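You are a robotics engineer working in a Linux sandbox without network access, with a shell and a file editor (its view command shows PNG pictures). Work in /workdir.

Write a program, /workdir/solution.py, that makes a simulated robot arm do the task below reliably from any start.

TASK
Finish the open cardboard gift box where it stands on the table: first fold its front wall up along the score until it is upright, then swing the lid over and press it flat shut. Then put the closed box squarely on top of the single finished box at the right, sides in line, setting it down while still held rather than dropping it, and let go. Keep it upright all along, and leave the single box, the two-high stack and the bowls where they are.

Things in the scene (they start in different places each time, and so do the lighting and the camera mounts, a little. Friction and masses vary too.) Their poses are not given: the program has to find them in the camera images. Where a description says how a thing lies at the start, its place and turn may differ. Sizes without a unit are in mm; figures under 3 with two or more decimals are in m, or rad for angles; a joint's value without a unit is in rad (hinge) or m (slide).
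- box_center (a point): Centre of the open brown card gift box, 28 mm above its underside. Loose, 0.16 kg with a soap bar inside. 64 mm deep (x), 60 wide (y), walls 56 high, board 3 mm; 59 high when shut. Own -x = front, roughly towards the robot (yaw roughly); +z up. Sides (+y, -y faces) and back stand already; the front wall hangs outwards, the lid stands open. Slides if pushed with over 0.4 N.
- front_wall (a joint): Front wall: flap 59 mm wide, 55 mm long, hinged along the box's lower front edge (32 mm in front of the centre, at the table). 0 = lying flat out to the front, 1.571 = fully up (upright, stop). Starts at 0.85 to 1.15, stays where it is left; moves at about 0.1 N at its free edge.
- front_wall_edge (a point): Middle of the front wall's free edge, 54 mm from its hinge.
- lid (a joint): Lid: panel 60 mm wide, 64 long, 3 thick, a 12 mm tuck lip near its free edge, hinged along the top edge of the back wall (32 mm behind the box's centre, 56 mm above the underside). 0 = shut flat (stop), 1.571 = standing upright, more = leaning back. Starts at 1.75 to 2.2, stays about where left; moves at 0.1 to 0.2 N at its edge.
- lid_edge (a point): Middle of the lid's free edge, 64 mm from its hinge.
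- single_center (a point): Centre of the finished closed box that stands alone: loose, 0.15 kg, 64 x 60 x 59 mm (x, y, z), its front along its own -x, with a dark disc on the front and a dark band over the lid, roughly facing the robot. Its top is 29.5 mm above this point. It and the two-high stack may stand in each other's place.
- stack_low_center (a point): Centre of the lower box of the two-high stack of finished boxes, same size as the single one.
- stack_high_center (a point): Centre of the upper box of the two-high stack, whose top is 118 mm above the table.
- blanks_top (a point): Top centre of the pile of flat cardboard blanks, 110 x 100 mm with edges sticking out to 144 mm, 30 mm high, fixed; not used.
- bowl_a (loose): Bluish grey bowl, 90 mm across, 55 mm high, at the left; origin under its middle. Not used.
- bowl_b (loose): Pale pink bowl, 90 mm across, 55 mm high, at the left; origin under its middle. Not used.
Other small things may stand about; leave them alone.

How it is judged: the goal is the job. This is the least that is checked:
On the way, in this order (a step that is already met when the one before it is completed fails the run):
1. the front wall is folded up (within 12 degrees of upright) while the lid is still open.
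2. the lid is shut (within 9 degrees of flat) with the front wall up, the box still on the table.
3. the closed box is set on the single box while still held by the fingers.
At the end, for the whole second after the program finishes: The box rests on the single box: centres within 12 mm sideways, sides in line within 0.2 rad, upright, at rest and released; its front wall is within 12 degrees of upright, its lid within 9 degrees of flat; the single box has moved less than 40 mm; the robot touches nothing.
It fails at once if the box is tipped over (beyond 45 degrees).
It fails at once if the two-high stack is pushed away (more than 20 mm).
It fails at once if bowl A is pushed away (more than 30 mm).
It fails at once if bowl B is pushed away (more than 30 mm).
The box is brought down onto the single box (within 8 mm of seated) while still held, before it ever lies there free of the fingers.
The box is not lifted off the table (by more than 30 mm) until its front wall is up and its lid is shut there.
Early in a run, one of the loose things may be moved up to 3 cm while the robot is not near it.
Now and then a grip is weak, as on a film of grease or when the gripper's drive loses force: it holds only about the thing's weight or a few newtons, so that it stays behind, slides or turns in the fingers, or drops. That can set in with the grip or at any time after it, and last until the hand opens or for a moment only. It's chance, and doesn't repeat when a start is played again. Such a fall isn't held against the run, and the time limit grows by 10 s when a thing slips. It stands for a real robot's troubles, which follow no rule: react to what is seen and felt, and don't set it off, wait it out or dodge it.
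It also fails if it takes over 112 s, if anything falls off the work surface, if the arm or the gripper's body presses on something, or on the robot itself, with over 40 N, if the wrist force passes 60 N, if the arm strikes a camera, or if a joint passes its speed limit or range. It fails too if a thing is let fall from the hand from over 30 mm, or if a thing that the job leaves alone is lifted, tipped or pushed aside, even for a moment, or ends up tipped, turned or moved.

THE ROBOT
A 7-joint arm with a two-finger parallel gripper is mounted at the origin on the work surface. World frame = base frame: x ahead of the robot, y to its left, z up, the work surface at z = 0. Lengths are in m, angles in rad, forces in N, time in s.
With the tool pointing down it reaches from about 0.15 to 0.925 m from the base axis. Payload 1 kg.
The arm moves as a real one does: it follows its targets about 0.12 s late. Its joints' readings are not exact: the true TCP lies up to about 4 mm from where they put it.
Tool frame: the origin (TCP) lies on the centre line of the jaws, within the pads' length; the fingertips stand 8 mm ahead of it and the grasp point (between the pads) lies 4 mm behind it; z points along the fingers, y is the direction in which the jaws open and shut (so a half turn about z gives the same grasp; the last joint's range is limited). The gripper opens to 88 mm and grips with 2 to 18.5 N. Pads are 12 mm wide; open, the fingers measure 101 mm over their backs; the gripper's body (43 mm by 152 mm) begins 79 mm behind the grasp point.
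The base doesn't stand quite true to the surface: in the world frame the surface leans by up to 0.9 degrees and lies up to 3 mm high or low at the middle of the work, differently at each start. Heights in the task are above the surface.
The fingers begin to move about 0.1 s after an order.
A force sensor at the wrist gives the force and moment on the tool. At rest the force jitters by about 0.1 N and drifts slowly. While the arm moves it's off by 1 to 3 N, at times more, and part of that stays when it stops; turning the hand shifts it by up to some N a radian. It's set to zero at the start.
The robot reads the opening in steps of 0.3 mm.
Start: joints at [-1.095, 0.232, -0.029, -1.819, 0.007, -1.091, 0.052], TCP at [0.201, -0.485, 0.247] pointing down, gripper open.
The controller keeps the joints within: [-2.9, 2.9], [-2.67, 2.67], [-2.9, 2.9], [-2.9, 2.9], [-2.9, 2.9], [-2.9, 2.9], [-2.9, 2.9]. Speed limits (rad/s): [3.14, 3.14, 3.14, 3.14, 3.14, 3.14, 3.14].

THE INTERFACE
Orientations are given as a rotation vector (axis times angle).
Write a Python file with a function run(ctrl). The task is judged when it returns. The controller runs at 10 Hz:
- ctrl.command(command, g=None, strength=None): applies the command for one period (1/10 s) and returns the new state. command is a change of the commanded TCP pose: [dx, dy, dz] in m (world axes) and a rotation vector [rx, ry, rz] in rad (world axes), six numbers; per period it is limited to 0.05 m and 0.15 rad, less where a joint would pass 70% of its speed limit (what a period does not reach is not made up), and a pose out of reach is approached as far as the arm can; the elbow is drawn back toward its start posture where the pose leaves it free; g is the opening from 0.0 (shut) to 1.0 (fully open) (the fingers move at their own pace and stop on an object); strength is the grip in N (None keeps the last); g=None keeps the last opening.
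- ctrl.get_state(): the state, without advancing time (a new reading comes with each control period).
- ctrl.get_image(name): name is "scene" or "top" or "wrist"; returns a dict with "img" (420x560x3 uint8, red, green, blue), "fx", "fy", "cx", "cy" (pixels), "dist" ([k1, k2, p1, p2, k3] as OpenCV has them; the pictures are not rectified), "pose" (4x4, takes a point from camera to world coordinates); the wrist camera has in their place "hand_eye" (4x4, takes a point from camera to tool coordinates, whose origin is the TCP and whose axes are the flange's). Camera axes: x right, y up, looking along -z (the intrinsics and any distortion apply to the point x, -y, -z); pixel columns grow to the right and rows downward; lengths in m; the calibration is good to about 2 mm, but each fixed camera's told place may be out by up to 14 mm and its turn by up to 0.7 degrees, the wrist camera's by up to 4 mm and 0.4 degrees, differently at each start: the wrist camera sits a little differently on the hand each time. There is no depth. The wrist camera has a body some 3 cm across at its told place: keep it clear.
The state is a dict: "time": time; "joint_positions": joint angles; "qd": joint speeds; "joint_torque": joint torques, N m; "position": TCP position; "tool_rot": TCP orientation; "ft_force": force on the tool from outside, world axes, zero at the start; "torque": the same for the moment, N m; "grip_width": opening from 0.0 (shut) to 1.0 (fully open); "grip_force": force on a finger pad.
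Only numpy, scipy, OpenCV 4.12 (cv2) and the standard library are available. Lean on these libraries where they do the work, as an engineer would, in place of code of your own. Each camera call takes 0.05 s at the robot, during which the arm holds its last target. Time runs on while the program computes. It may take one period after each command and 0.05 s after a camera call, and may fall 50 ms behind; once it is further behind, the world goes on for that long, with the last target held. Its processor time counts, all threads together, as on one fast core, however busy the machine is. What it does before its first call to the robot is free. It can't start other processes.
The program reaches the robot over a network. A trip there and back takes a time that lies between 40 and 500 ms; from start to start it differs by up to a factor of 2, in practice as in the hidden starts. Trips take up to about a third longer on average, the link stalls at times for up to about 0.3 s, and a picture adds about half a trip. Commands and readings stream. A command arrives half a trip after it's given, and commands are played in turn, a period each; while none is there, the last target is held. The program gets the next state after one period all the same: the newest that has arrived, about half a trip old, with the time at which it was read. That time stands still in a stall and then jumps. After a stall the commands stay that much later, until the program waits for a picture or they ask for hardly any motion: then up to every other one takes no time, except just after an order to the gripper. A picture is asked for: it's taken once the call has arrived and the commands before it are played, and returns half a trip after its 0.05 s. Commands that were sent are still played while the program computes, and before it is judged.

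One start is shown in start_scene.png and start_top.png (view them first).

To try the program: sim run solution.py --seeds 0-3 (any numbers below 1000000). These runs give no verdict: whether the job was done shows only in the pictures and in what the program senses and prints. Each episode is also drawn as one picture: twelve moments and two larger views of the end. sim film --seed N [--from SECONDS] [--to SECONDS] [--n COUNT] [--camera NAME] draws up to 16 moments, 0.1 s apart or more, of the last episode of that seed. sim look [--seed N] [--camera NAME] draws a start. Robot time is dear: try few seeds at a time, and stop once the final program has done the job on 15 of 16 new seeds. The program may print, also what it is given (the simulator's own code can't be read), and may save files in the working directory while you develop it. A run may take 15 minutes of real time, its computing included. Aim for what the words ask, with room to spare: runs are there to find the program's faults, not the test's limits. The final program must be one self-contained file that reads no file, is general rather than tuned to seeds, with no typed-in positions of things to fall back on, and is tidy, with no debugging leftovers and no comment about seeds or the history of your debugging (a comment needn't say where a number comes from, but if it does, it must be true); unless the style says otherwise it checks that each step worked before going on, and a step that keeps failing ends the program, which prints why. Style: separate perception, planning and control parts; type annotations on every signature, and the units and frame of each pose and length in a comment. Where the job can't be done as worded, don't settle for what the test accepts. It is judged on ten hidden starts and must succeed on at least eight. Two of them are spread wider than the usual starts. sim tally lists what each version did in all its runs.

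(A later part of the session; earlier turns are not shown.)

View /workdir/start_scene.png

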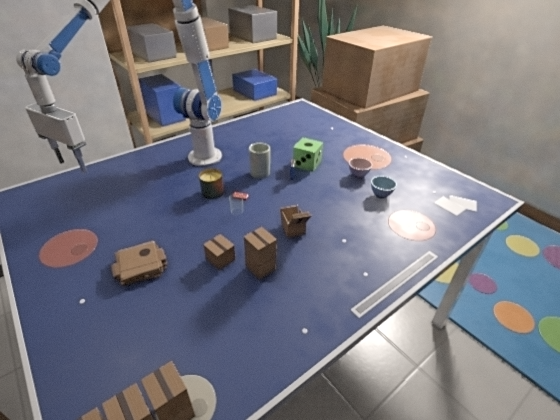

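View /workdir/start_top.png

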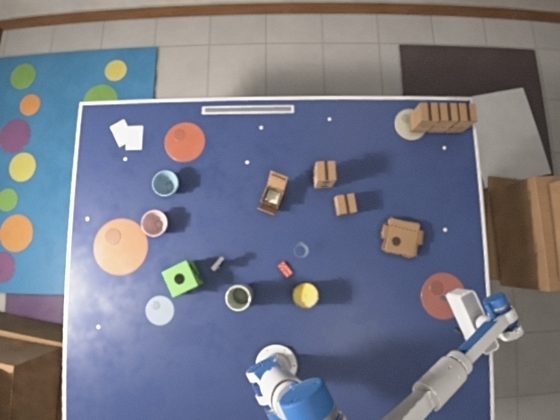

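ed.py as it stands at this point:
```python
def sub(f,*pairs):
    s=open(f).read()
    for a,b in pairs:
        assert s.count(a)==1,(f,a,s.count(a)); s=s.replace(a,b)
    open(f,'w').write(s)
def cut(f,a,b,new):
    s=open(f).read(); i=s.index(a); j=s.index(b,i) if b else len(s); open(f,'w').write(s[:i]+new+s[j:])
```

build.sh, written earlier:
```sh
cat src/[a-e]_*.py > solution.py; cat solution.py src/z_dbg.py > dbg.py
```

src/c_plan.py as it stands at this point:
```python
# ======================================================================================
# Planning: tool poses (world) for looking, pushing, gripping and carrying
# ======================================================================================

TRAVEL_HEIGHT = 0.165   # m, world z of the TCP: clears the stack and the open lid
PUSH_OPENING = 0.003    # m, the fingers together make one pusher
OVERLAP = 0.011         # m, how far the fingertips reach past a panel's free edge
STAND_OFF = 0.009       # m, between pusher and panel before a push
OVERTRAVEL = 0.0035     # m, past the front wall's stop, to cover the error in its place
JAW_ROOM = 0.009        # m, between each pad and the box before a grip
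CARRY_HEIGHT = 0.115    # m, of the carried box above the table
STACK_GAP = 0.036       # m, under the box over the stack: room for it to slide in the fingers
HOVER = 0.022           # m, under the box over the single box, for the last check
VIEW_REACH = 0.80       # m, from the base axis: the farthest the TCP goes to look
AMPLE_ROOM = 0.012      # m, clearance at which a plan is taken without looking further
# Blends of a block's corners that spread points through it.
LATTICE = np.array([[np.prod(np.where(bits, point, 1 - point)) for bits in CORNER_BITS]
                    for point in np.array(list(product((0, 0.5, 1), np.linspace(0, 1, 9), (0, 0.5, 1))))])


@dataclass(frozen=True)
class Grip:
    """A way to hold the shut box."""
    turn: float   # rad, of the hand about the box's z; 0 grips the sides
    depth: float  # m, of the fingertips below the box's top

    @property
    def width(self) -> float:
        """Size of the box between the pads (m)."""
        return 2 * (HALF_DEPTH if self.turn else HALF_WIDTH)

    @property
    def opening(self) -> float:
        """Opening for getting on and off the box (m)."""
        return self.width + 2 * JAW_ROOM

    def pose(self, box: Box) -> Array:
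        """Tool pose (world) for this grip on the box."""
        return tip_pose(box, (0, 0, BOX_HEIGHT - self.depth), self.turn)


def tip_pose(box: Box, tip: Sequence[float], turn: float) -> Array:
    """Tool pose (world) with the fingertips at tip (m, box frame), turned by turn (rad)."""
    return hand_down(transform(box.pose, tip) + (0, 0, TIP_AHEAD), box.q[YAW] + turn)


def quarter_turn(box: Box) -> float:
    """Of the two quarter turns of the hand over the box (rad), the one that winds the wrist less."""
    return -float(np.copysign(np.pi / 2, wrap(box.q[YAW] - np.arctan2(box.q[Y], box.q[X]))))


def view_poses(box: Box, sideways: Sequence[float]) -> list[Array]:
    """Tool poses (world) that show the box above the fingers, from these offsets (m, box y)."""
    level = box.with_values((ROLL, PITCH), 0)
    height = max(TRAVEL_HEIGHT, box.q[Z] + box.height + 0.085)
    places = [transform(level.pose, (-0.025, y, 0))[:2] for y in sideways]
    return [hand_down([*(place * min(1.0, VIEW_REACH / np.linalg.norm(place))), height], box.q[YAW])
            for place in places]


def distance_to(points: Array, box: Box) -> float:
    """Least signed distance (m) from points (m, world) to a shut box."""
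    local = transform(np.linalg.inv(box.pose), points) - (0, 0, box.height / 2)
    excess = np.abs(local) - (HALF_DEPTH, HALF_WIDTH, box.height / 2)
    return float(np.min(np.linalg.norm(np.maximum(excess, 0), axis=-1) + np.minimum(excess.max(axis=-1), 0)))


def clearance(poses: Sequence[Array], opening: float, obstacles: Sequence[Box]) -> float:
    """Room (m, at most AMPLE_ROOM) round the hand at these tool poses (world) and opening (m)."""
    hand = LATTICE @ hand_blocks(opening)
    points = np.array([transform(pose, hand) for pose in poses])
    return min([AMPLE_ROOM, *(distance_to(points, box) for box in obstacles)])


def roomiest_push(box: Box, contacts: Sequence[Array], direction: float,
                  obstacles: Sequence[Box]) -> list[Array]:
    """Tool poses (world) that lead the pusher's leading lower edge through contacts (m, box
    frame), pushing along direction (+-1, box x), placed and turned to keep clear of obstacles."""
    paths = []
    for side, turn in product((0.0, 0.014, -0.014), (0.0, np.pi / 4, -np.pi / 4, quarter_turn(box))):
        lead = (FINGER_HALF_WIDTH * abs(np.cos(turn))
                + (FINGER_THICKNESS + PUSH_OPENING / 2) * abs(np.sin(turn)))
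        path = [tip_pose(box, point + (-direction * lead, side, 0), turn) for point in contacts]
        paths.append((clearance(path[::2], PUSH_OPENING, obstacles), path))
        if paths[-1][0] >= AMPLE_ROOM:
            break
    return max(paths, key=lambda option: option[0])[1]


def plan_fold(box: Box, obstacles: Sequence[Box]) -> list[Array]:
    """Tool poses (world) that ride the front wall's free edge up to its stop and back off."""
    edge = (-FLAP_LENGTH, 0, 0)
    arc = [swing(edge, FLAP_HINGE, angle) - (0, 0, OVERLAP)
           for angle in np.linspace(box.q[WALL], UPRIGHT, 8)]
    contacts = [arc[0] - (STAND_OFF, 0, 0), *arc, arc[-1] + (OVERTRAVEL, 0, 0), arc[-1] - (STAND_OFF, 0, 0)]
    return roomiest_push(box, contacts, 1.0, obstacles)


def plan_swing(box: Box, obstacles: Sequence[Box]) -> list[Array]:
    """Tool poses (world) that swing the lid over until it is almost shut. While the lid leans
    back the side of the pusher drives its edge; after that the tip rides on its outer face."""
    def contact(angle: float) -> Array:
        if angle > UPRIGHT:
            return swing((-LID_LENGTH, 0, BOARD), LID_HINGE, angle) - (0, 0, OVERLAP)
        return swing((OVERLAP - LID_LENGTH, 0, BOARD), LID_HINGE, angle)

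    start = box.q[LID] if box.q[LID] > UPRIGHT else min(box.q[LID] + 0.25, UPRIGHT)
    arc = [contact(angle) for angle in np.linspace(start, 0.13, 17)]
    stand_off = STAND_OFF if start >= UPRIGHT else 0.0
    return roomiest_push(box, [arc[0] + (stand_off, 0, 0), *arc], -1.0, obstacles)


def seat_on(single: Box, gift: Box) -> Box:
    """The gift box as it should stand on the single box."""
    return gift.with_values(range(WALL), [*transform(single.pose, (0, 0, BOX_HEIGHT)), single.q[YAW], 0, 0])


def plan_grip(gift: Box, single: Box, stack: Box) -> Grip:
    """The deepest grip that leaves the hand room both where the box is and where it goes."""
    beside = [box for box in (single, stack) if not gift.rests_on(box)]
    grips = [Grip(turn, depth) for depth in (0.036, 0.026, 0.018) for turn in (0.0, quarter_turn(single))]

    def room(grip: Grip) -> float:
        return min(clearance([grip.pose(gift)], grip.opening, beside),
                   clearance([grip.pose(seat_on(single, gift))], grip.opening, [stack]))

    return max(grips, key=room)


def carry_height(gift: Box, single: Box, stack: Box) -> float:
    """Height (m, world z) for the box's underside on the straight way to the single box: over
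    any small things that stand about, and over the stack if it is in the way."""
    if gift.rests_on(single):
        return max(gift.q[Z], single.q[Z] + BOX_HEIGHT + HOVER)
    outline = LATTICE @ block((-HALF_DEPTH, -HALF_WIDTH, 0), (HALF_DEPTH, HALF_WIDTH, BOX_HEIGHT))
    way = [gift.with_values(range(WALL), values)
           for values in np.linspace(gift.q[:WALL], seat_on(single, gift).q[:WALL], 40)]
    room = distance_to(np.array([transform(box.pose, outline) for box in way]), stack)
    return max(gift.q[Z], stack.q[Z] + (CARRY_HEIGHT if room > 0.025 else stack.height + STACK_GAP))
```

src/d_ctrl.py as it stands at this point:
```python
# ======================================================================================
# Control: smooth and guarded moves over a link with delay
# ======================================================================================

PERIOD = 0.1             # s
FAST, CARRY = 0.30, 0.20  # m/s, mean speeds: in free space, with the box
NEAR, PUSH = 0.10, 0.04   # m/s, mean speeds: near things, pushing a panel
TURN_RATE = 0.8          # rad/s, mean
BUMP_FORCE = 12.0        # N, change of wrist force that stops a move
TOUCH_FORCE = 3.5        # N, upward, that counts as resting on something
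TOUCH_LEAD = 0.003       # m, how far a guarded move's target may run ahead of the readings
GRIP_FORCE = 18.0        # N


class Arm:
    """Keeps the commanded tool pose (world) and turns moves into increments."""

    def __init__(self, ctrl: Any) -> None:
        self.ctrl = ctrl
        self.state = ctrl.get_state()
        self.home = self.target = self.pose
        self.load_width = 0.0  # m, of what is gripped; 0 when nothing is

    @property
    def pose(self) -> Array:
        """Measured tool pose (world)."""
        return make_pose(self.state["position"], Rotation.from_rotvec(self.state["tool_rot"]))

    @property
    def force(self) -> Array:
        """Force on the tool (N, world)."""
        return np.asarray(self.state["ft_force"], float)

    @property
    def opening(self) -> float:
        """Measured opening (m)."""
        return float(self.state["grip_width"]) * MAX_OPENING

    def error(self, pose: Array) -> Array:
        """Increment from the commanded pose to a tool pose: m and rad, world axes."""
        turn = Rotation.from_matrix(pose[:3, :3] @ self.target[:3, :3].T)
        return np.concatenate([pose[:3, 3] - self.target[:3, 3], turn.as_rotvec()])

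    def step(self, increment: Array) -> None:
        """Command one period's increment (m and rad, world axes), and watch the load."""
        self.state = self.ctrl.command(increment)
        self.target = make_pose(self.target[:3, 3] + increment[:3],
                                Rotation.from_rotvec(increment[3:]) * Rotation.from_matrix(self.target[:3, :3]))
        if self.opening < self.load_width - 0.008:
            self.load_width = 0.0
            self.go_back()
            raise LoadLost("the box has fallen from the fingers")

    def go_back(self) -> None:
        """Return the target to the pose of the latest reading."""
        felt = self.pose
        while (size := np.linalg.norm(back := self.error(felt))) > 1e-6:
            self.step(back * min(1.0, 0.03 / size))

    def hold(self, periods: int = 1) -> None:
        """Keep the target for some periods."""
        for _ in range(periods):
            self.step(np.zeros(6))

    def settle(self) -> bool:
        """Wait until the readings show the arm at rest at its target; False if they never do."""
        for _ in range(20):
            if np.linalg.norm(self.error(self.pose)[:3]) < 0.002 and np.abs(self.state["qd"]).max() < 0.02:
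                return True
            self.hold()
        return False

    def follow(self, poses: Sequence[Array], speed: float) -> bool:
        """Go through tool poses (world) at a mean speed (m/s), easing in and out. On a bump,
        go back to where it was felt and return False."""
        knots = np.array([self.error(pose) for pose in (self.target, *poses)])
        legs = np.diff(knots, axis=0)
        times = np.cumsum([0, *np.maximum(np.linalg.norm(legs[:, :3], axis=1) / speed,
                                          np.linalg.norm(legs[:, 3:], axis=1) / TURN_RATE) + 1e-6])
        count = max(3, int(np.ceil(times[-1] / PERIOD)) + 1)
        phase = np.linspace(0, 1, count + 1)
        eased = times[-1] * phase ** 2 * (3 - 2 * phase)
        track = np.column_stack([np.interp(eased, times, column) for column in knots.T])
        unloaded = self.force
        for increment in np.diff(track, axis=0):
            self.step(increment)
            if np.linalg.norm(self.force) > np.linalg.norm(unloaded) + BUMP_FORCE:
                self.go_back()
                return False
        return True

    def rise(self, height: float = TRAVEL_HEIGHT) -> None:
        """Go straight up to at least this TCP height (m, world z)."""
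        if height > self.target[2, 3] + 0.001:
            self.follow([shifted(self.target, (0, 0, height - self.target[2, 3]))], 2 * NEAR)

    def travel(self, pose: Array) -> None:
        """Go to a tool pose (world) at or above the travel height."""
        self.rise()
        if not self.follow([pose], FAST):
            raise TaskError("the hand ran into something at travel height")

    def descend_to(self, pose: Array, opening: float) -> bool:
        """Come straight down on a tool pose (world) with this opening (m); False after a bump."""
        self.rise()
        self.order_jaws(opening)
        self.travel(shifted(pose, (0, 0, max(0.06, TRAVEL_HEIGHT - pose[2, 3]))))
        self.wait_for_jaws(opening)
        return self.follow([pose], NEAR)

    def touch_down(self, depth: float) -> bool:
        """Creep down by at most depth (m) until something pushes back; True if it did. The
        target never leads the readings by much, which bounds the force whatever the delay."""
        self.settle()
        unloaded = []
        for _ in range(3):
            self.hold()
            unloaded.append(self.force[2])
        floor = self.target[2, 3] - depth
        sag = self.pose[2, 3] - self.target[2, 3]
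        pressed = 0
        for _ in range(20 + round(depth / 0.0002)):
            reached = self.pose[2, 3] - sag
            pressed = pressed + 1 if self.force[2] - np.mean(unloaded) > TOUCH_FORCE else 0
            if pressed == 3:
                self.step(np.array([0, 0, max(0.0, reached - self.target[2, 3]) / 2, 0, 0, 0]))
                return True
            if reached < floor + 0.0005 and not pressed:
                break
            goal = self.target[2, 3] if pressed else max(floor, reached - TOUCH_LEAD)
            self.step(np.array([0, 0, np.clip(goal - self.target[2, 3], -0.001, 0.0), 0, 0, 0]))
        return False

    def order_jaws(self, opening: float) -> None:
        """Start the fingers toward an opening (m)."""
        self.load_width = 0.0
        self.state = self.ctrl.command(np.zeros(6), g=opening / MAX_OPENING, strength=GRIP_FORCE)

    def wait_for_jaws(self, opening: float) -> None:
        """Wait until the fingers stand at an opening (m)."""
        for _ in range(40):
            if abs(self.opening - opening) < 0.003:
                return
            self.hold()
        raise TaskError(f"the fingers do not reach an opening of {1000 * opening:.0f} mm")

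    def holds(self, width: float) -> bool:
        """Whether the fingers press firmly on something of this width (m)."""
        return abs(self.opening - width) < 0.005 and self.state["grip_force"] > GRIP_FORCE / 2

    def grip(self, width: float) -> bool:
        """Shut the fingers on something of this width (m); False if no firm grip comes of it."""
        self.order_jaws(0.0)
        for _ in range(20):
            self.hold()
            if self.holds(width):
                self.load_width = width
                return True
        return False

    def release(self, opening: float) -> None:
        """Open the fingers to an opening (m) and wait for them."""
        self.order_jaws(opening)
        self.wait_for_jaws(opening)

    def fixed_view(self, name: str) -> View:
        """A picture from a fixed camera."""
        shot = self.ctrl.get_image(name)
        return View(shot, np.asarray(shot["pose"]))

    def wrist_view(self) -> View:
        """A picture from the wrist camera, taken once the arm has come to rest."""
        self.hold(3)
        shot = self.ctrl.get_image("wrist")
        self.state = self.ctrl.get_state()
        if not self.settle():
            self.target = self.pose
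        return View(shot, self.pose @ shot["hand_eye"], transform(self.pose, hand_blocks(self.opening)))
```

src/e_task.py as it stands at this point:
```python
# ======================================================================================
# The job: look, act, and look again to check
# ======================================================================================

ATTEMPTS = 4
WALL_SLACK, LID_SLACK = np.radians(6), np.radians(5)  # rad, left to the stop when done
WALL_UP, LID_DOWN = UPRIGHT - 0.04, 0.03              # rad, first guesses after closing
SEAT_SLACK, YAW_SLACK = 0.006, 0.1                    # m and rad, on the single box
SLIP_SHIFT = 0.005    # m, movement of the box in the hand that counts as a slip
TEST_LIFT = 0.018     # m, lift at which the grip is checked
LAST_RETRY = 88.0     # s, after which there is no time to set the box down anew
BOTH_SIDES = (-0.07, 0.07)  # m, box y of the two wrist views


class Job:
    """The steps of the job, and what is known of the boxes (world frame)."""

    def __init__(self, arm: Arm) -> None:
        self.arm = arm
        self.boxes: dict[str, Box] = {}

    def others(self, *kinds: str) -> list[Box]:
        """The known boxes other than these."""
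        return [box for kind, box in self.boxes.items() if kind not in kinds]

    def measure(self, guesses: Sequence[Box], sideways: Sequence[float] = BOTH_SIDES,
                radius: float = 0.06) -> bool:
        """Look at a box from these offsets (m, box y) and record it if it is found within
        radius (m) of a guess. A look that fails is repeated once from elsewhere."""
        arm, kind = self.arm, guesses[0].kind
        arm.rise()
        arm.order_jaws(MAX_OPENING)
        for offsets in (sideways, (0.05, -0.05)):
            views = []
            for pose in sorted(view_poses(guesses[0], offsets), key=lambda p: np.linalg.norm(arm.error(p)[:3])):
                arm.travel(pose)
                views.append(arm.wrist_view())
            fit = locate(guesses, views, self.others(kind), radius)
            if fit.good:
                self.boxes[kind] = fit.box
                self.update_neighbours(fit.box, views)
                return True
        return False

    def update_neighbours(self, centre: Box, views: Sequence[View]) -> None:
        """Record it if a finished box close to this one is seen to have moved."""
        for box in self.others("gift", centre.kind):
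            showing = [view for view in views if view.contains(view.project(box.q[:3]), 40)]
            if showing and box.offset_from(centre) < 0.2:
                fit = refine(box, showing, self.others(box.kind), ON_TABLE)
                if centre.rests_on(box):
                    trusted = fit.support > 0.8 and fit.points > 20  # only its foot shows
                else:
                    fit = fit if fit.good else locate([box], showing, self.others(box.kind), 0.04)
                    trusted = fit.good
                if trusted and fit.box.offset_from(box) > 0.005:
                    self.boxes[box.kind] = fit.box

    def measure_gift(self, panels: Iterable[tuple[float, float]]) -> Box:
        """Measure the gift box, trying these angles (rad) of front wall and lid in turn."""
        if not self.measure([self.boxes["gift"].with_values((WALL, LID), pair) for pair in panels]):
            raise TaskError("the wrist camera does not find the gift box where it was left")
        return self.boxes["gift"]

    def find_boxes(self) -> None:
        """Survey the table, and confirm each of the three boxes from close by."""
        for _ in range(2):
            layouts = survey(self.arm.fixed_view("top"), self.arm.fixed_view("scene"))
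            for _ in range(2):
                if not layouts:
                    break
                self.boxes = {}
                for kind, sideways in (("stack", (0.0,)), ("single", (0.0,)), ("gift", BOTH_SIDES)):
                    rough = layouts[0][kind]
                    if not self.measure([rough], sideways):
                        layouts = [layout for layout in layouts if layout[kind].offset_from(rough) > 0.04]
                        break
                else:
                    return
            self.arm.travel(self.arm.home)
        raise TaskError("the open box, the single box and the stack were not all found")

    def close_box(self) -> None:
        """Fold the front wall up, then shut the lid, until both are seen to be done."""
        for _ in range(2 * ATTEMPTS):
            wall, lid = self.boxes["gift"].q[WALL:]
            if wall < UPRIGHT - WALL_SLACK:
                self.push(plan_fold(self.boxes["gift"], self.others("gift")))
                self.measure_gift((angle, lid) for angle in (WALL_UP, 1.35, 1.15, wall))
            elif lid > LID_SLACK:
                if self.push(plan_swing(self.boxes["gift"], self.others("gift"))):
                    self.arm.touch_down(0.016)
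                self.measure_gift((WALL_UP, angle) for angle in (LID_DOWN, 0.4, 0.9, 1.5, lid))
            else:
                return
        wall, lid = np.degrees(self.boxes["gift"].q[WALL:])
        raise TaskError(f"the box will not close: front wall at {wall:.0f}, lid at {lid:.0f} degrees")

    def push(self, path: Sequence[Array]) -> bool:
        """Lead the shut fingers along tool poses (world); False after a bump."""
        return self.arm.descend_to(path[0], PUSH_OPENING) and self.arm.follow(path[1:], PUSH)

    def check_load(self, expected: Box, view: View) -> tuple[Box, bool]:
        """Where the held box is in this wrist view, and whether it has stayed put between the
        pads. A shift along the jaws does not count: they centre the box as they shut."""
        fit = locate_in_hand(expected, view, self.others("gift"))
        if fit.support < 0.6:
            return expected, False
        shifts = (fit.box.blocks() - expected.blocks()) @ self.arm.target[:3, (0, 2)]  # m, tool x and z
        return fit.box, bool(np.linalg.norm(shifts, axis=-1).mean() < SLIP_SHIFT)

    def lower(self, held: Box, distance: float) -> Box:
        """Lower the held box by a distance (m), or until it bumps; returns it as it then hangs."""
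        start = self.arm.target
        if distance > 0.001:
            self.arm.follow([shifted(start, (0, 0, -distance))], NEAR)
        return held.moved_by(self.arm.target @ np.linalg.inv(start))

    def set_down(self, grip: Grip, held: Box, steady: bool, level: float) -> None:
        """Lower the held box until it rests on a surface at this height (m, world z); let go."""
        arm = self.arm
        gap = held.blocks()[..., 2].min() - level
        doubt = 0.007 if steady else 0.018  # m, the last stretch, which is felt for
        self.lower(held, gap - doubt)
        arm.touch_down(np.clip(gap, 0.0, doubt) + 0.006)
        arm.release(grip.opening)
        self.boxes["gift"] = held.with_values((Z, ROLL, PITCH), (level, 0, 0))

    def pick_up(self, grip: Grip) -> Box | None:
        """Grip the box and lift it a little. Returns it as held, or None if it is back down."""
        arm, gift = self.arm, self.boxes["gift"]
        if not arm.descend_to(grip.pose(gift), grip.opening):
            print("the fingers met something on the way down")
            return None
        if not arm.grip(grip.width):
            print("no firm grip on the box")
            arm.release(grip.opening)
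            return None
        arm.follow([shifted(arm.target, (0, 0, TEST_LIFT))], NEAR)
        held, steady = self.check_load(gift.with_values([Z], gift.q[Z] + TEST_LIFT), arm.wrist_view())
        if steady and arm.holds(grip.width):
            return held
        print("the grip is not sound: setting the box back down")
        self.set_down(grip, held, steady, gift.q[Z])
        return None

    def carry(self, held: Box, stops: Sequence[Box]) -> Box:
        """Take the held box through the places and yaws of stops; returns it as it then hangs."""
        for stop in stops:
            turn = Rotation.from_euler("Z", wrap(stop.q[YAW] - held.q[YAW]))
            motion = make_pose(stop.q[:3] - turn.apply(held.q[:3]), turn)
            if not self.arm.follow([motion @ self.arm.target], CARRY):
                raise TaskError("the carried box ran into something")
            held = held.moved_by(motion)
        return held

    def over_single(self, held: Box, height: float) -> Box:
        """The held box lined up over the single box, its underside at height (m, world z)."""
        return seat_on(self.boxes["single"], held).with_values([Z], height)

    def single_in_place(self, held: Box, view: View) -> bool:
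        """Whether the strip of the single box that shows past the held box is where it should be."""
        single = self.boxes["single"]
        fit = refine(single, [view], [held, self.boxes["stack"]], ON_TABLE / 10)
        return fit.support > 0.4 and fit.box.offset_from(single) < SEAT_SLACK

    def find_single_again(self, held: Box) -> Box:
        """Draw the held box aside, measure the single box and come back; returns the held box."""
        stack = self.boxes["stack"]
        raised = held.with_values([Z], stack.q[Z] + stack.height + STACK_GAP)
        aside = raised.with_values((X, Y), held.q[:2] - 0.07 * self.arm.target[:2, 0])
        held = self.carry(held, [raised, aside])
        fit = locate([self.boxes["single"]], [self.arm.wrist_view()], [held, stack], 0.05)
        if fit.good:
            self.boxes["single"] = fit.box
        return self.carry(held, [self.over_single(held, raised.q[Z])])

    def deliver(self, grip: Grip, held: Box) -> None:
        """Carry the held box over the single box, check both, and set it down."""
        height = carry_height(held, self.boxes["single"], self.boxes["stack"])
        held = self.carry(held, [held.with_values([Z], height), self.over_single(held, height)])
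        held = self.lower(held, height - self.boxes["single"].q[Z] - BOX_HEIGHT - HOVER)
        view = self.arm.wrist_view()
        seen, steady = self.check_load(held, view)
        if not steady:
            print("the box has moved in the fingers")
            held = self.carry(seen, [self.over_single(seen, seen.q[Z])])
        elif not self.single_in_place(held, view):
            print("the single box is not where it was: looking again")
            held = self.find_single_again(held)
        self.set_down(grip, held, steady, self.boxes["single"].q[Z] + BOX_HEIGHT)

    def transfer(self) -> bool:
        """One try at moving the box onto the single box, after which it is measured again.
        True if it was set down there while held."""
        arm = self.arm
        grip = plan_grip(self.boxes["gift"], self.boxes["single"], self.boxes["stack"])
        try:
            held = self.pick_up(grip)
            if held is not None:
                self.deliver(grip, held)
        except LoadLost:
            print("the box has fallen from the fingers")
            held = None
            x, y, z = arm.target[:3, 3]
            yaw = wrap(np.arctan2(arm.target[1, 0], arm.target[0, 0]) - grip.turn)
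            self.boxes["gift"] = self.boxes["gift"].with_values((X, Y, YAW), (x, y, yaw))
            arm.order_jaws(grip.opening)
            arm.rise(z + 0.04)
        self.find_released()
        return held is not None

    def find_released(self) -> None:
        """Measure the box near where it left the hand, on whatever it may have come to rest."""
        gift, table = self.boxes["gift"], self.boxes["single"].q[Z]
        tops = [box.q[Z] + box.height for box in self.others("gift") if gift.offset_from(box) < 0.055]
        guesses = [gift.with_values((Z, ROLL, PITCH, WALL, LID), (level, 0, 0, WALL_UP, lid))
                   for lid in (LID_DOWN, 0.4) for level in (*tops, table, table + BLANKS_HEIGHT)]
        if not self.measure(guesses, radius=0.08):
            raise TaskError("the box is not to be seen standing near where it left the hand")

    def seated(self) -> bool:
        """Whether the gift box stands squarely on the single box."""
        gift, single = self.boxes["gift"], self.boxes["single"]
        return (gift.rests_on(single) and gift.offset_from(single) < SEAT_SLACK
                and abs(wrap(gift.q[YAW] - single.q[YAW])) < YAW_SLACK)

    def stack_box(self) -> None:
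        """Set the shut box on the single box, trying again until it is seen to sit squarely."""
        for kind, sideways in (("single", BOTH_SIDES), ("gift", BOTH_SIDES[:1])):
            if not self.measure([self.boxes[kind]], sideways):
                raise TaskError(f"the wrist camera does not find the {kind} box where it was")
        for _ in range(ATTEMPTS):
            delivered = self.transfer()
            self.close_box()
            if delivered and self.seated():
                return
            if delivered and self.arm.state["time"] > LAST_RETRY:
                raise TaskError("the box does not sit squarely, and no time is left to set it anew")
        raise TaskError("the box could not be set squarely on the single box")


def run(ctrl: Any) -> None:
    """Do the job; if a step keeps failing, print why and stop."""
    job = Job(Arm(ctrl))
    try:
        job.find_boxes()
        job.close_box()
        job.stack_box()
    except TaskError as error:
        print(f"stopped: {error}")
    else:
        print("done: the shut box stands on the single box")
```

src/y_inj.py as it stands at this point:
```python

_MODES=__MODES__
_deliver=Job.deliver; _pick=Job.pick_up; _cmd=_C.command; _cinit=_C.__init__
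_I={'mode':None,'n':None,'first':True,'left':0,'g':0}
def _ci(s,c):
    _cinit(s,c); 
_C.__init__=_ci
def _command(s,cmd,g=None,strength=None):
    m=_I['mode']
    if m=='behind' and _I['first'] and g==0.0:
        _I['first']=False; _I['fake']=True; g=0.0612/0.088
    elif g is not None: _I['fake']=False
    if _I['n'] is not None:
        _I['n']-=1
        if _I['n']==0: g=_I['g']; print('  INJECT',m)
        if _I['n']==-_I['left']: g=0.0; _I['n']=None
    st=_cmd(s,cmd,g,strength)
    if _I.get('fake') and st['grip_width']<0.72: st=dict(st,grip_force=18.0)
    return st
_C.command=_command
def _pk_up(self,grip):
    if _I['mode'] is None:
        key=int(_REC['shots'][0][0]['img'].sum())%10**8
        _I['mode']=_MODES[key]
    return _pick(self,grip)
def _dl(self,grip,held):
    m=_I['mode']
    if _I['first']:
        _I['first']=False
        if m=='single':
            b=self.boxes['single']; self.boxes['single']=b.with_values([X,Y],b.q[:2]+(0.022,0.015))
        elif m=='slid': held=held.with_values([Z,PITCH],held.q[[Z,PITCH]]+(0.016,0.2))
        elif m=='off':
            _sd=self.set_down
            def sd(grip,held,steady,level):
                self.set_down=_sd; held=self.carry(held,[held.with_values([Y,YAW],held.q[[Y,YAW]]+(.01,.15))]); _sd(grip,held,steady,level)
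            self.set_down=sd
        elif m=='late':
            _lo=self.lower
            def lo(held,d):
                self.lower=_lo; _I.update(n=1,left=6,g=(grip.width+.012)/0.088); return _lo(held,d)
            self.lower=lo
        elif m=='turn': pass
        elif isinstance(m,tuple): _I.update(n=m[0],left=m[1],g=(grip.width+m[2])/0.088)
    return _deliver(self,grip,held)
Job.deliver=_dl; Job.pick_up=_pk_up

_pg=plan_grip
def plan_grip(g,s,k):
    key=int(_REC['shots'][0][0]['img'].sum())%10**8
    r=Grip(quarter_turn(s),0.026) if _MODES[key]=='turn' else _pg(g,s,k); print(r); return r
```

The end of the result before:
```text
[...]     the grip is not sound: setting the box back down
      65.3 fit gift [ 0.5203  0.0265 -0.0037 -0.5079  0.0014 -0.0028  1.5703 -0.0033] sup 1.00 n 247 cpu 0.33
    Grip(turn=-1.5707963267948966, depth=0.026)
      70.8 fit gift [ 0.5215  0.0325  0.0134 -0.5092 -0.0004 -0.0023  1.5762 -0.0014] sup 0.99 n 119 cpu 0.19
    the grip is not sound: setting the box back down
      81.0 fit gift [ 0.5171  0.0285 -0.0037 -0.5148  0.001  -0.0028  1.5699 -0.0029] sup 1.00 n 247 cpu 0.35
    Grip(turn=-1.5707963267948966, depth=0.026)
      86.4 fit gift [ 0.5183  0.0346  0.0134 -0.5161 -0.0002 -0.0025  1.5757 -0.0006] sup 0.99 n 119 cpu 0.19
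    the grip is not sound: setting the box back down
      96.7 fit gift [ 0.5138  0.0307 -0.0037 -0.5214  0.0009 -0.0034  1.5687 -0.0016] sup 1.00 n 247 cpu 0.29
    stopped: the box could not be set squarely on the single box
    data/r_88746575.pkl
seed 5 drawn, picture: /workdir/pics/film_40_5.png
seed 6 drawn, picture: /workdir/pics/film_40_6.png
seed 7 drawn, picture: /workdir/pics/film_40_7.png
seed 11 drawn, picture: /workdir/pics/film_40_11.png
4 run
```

```bash
cd /workdir; python3 - <<'E'
from ed import *
f='src/c_plan.py'
cut(f,'def view_poses','def distance_to','''def view_poses(box: Box, sideways: Sequence[float], turn: float) -> list[Array]:
    """Tool poses (world) that show the box above the fingers, from these offsets (m, to the
    hand's left), with the hand turned by turn (rad) against the box."""
    frame = make_pose(box.q[:3], Rotation.from_euler("Z", box.q[YAW] + turn))
    height = max(TRAVEL_HEIGHT, box.q[Z] + box.height + 0.085)
    places = [transform(frame, (-0.025, y, 0))[:2] for y in sideways]
    return [hand_down([*(place * min(1.0, VIEW_REACH / np.linalg.norm(place))), height], box.q[YAW] + turn)
            for place in places]


''')
sub(f,("stack: Box) -> Grip:\n    \"\"\"The deepest grip that leaves the hand room both where the box is and where it goes.\"\"\"",
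"stack: Box, turns: Sequence[float]) -> Grip:\n    \"\"\"The deepest grip, at one of these turns (rad), that leaves the hand room both where the\n    box is and where it goes.\"\"\""),
("for turn in (0.0, quarter_turn(single))]","for turn in turns]"))
f='src/d_ctrl.py'
sub(f,("TOUCH_LEAD = 0.003       # m, how far a guarded move's target may run ahead of the readings",
"GENTLE, BRISK = 0.003, 0.006  # m, how far a guarded move's target may lead the readings"),
("touch_down(self, depth: float)","touch_down(self, depth: float, lead: float = GENTLE)"),
("target never leads the readings by much, which bounds the force whatever the delay.","target stays within lead (m) of the readings, which bounds the force whatever the delay."),
("max(0.0, reached - self.target[2, 3]) / 2","max(0.0, reached - self.target[2, 3] - 0.001)"),
("reached - TOUCH_LEAD","reached - lead"),("-0.001, 0.0)","-lead / 3, 0.0)"))
f='src/e_task.py'
sub(f,("        self.boxes: dict[str, Box] = {}\n","        self.boxes: dict[str, Box] = {}\n        self.view_turn = 0.0  # rad, of the hand against a box it looks at\n"),
("SLIP_SHIFT = 0.005","SLIP_SHIFT = 0.006"),
("# m, box y of the two wrist views","# m, sideways offsets of the two wrist views"),
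("from these offsets (m, box y) and","from these sideways offsets (m) and"),
('''            views = []
            for pose in sorted(view_poses(guesses[0], offsets), key=lambda p: np.linalg.norm(arm.error(p)[:3])):
''','''            poses, views = view_poses(guesses[0], offsets, self.view_turn), []
            for pose in sorted(poses, key=lambda option: np.linalg.norm(arm.error(option)[:3])):
'''),
('''        held = self.lower(held, height - self.boxes["single"].q[Z] - BOX_HEIGHT - HOVER)
''','''        held = self.lower(grip, held, self.boxes["single"].q[Z] + BOX_HEIGHT, HOVER)
'''),
('''        grip = plan_grip(self.boxes["gift"], self.boxes["single"], self.boxes["stack"])
''',''),
("def transfer(self) ->","def transfer(self, grip: Grip) ->"),
('''        for kind, sideways in (("single", BOTH_SIDES), ("gift", BOTH_SIDES[:1])):
            if not self.measure([self.boxes[kind]], sideways):
                raise TaskError(f"the wrist camera does not find the {kind} box where it was")
        for _ in range(ATTEMPTS):
            delivered = self.transfer()
''','''        for attempt in range(ATTEMPTS):
            delivered = self.transfer(self.choose_grip(look_anyway=attempt == 0))
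'''),
('''    def stack_box(''','''    def choose_grip(self, look_anyway: bool) -> Grip:
        """Plan the grip. Both boxes are measured with the hand turned as it is for that grip,
        so that the error in the camera's place on the hand cancels."""
        def plan(turns: Sequence[float]) -> Grip:
            return plan_grip(self.boxes["gift"], self.boxes["single"], self.boxes["stack"], turns)

        turn = plan((0.0, quarter_turn(self.boxes["single"]))).turn
        if look_anyway or turn != self.view_turn:
            self.view_turn = turn
            for kind, sideways in (("single", BOTH_SIDES), ("gift", BOTH_SIDES[:1])):
                if not self.measure([self.boxes[kind]], sideways):
                    raise TaskError(f"the wrist camera does not find the {kind} box where it was")
        return plan([turn])

    def stack_box('''))
cut(f,'    def lower(','    def pick_up','''    def lower(self, grip: Grip, held: Box, level: float, gap: float) -> Box:
        """Lower the held box to a gap (m) above a surface at level (m, world z); returns it as
        it then hangs. The stretch where the fingers would meet a fallen box is guarded."""
        arm, start = self.arm, self.arm.target
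        above = held.blocks()[..., 2].min() - level
        free = max(0.0, above - max(gap, grip.depth + 0.003))
        clear = free < 0.001 or arm.follow([shifted(start, (0, 0, -free))], NEAR)
        if clear and above - free - gap > 0.001:
            arm.touch_down(above - free - gap, BRISK)
        return held.moved_by(arm.target @ np.linalg.inv(start))

    def set_down(self, grip: Grip, held: Box, level: float) -> None:
        """Lower the held box until it rests on a surface at level (m, world z), and let go."""
        held = self.lower(grip, held, level, SET_DOWN_DOUBT)
        self.arm.touch_down(max(0.0, held.blocks()[..., 2].min() - level) + SET_DOWN_DOUBT)
        self.arm.release(grip.opening)
        self.boxes["gift"] = held.with_values((Z, ROLL, PITCH), (level, 0, 0))

''')
sub(f,("self.set_down(grip, held, steady, gift.q[Z])","self.set_down(grip, held, gift.q[Z])"),
("self.set_down(grip, held, steady, self.boxes","self.set_down(grip, held, self.boxes"),
("TEST_LIFT = ","SET_DOWN_DOUBT = 0.006  # m, above and below a surface, within which it is felt for\nTEST_LIFT = "))
s=open('src/y_inj.py').read()
s=s.replace("steady,level","level").replace("def lo(held,d)","def lo(*a)").replace("_lo(held,d)","_lo(*a)")
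s=s.replace("def plan_grip(g,s,k):","def plan_grip(g,s,k,t):").replace("_pg(g,s,k)","_pg(g,s,k,t)")
open('src/y_inj.py','w').write(s)
E
sh build.sh
cat dbg.py > inj.py; sed "s/__MODES__/{83000019:'behind',87183995:'late',88746575:'turn'}/" src/y_inj.py >> inj.py
sim run inj.py --seeds 5,7,11 > log.txt; cut -c1-130 log.txt | awk '!($2=="fit" && $1<30)'
```

```text
seed 5: ran (54.98 s, 1.21 s of it while the program computed)
  peaks (forces smoothed over 0.04 s; joint_speed as a share of its limit): {'wrist_N': 15.99, 'joint_speed': 0.46}
  printed:
    Grip(turn=0.0, depth=0.036)
    Grip(turn=0.0, depth=0.036)
      32.4 fit gift [ 0.5094  0.0939 -0.0006 -0.0245  0.0157 -0.0011  1.5963 -0.0012] sup 1.00 n 163 cpu 0.14
    the grip is not sound: setting the box back down
      37.7 fit gift [ 0.5091  0.0942 -0.0007 -0.0236  0.0086 -0.0017  1.5442  0.0097] sup 1.00 n 292 cpu 0.40
    Grip(turn=0.0, depth=0.036)
    Grip(turn=0.0, depth=0.036)
      41.2 fit gift [ 0.5102  0.0924  0.0151 -0.0283  0.004  -0.0058  1.5442  0.0056] sup 1.00 n 135 cpu 0.14
      46.2 fit gift [ 0.5575 -0.125   0.077   0.3922  0.0023 -0.0049  1.5442  0.0031] sup 1.00 n 79 cpu 0.14
      46.2 fit single [ 0.5571 -0.1245 -0.0044  0.3865  0.006  -0.0043  1.      1.97  ] sup 1.00 n 32 cpu 0.09
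      53.0 fit gift [ 0.5579 -0.1254  0.0553  0.3986  0.0008 -0.0007  1.5424 -0.0118] sup 1.00 n 124 cpu 0.26
      53.0 fit single [ 0.5562 -0.1251 -0.0037  0.3889  0.006  -0.0042  1.      1.97  ] sup 1.00 n 26 cpu 0.19
    done: the shut box stands on the single box
    data/r_83000019.pkl
seed 7: ran (61.88 s, 1.74 s of it while the program computed)
  peaks (forces smoothed over 0.04 s; joint_speed as a share of its limit): {'wrist_N': 12.81, 'joint_speed': 0.39}
  printed:
    Grip(turn=0.0, depth=0.036)
      32.3 fit single [ 0.5943 -0.2982 -0.0019 -0.2491  0.0065  0.0015  1.      1.97  ] sup 0.98 n 171 cpu 0.26
      32.3 fit stack [ 0.5645 -0.1783  0.0013 -0.2606 -0.0041  0.0047  1.      1.97  ] sup 1.00 n 180 cpu 0.26
      35.0 fit gift [ 0.5027  0.1005  0.0049 -0.7119  0.0161  0.0137  1.5838 -0.0356] sup 1.00 n 124 cpu 0.12
    Grip(turn=0.0, depth=0.036)
      38.7 fit gift [ 0.5035  0.1004  0.0216 -0.7022  0.0127  0.0035  1.5838 -0.0178] sup 1.00 n 131 cpu 0.17
      INJECT late
    the box has fallen from the fingers
      46.7 fit gift [ 0.575  -0.2898  0.0594 -0.2858  0.0022 -0.001   1.5707 -0.0035] sup 0.96 n 112 cpu 0.30
      46.7 fit stack [ 0.564  -0.1783  0.0012 -0.2613 -0.0025  0.0038  1.      1.97  ] sup 0.99 n 152 cpu 0.20
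      46.7 fit single [ 0.5926 -0.2978 -0.0011 -0.2469  0.0076  0.0016  1.      1.97  ] sup 1.00 n 85 cpu 0.19
    Grip(turn=0.0, depth=0.036)
    Grip(turn=0.0, depth=0.036)
      50.1 fit gift [ 0.5753 -0.2893  0.0763 -0.2842  0.006  -0.0017  1.5707 -0.0034] sup 0.87 n 68 cpu 0.14
      51.6 fit gift [ 0.5942 -0.2986  0.0794 -0.2449  0.007  -0.0014  1.5707 -0.0034] sup 0.87 n 70 cpu 0.16
      51.6 fit single [ 0.5931 -0.298  -0.002  -0.2476  0.0065  0.0015  1.      1.97  ] sup 1.00 n 29 cpu 0.10
      59.6 fit gift [ 0.5935 -0.2993  0.0589 -0.2416  0.0014  0.0009  1.5618 -0.0116] sup 1.00 n 123 cpu 0.30
      59.6 fit stack [ 0.5638 -0.1787  0.0012 -0.2633 -0.0029  0.0038  1.      1.97  ] sup 1.00 n 168 cpu 0.19
      59.6 fit single [ 0.5919 -0.2981 -0.0007 -0.241   0.0067  0.0017  1.      1.97  ] sup 1.00 n 32 cpu 0.18
    done: the shut box stands on the single box
    data/r_87183995.pkl
seed 11: ran (51.69 s, 1.41 s of it while the program computed)
  peaks (forces smoothed over 0.04 s; joint_speed as a share of its limit): {'wrist_N': 14.58, 'joint_speed': 0.4}
  printed:
    Grip(turn=-1.5707963267948966, depth=0.026)
      31.2 fit single [ 0.5734 -0.1034 -0.0048 -0.0279  0.003  -0.0009  1.      1.97  ] sup 0.97 n 172 cpu 0.17
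      33.0 fit gift [ 0.5296  0.0272 -0.0069 -0.4927 -0.0025 -0.0049  1.5361  0.0003] sup 1.00 n 120 cpu 0.19
      33.0 fit single [ 0.5722 -0.1045 -0.0063 -0.028   0.0028 -0.0004  1.      1.97  ] sup 1.00 n 63 cpu 0.12
    Grip(turn=-1.5707963267948966, depth=0.026)
      36.8 fit gift [ 0.5278  0.028   0.0124 -0.4898 -0.0126 -0.0031  1.5347  0.003 ] sup 0.96 n 162 cpu 0.31
      41.5 fit gift [ 0.5733 -0.1027  0.0766 -0.0278 -0.0062  0.0003  1.5304  0.0037] sup 0.97 n 103 cpu 0.18
      41.5 fit single [ 0.5733 -0.1038 -0.0047 -0.0269  0.003  -0.0009  1.      1.97  ] sup 1.00 n 32 cpu 0.11
      49.6 fit gift [ 0.572  -0.1023  0.0558 -0.029   0.0007 -0.0007  1.5772 -0.0042] sup 1.00 n 130 cpu 0.27
      49.6 fit single [ 0.5727 -0.1033 -0.0043 -0.026   0.003  -0.0009  1.      1.97  ] sup 1.00 n 51 cpu 0.20
    done: the shut box stands on the single box
    data/r_88746575.pkl
seed 5 drawn, picture: /workdir/pics/film_43_5.png
seed 7 drawn, picture: /workdir/pics/film_43_7.png
seed 11 drawn, picture: /workdir/pics/film_43_11.png
3 run
```

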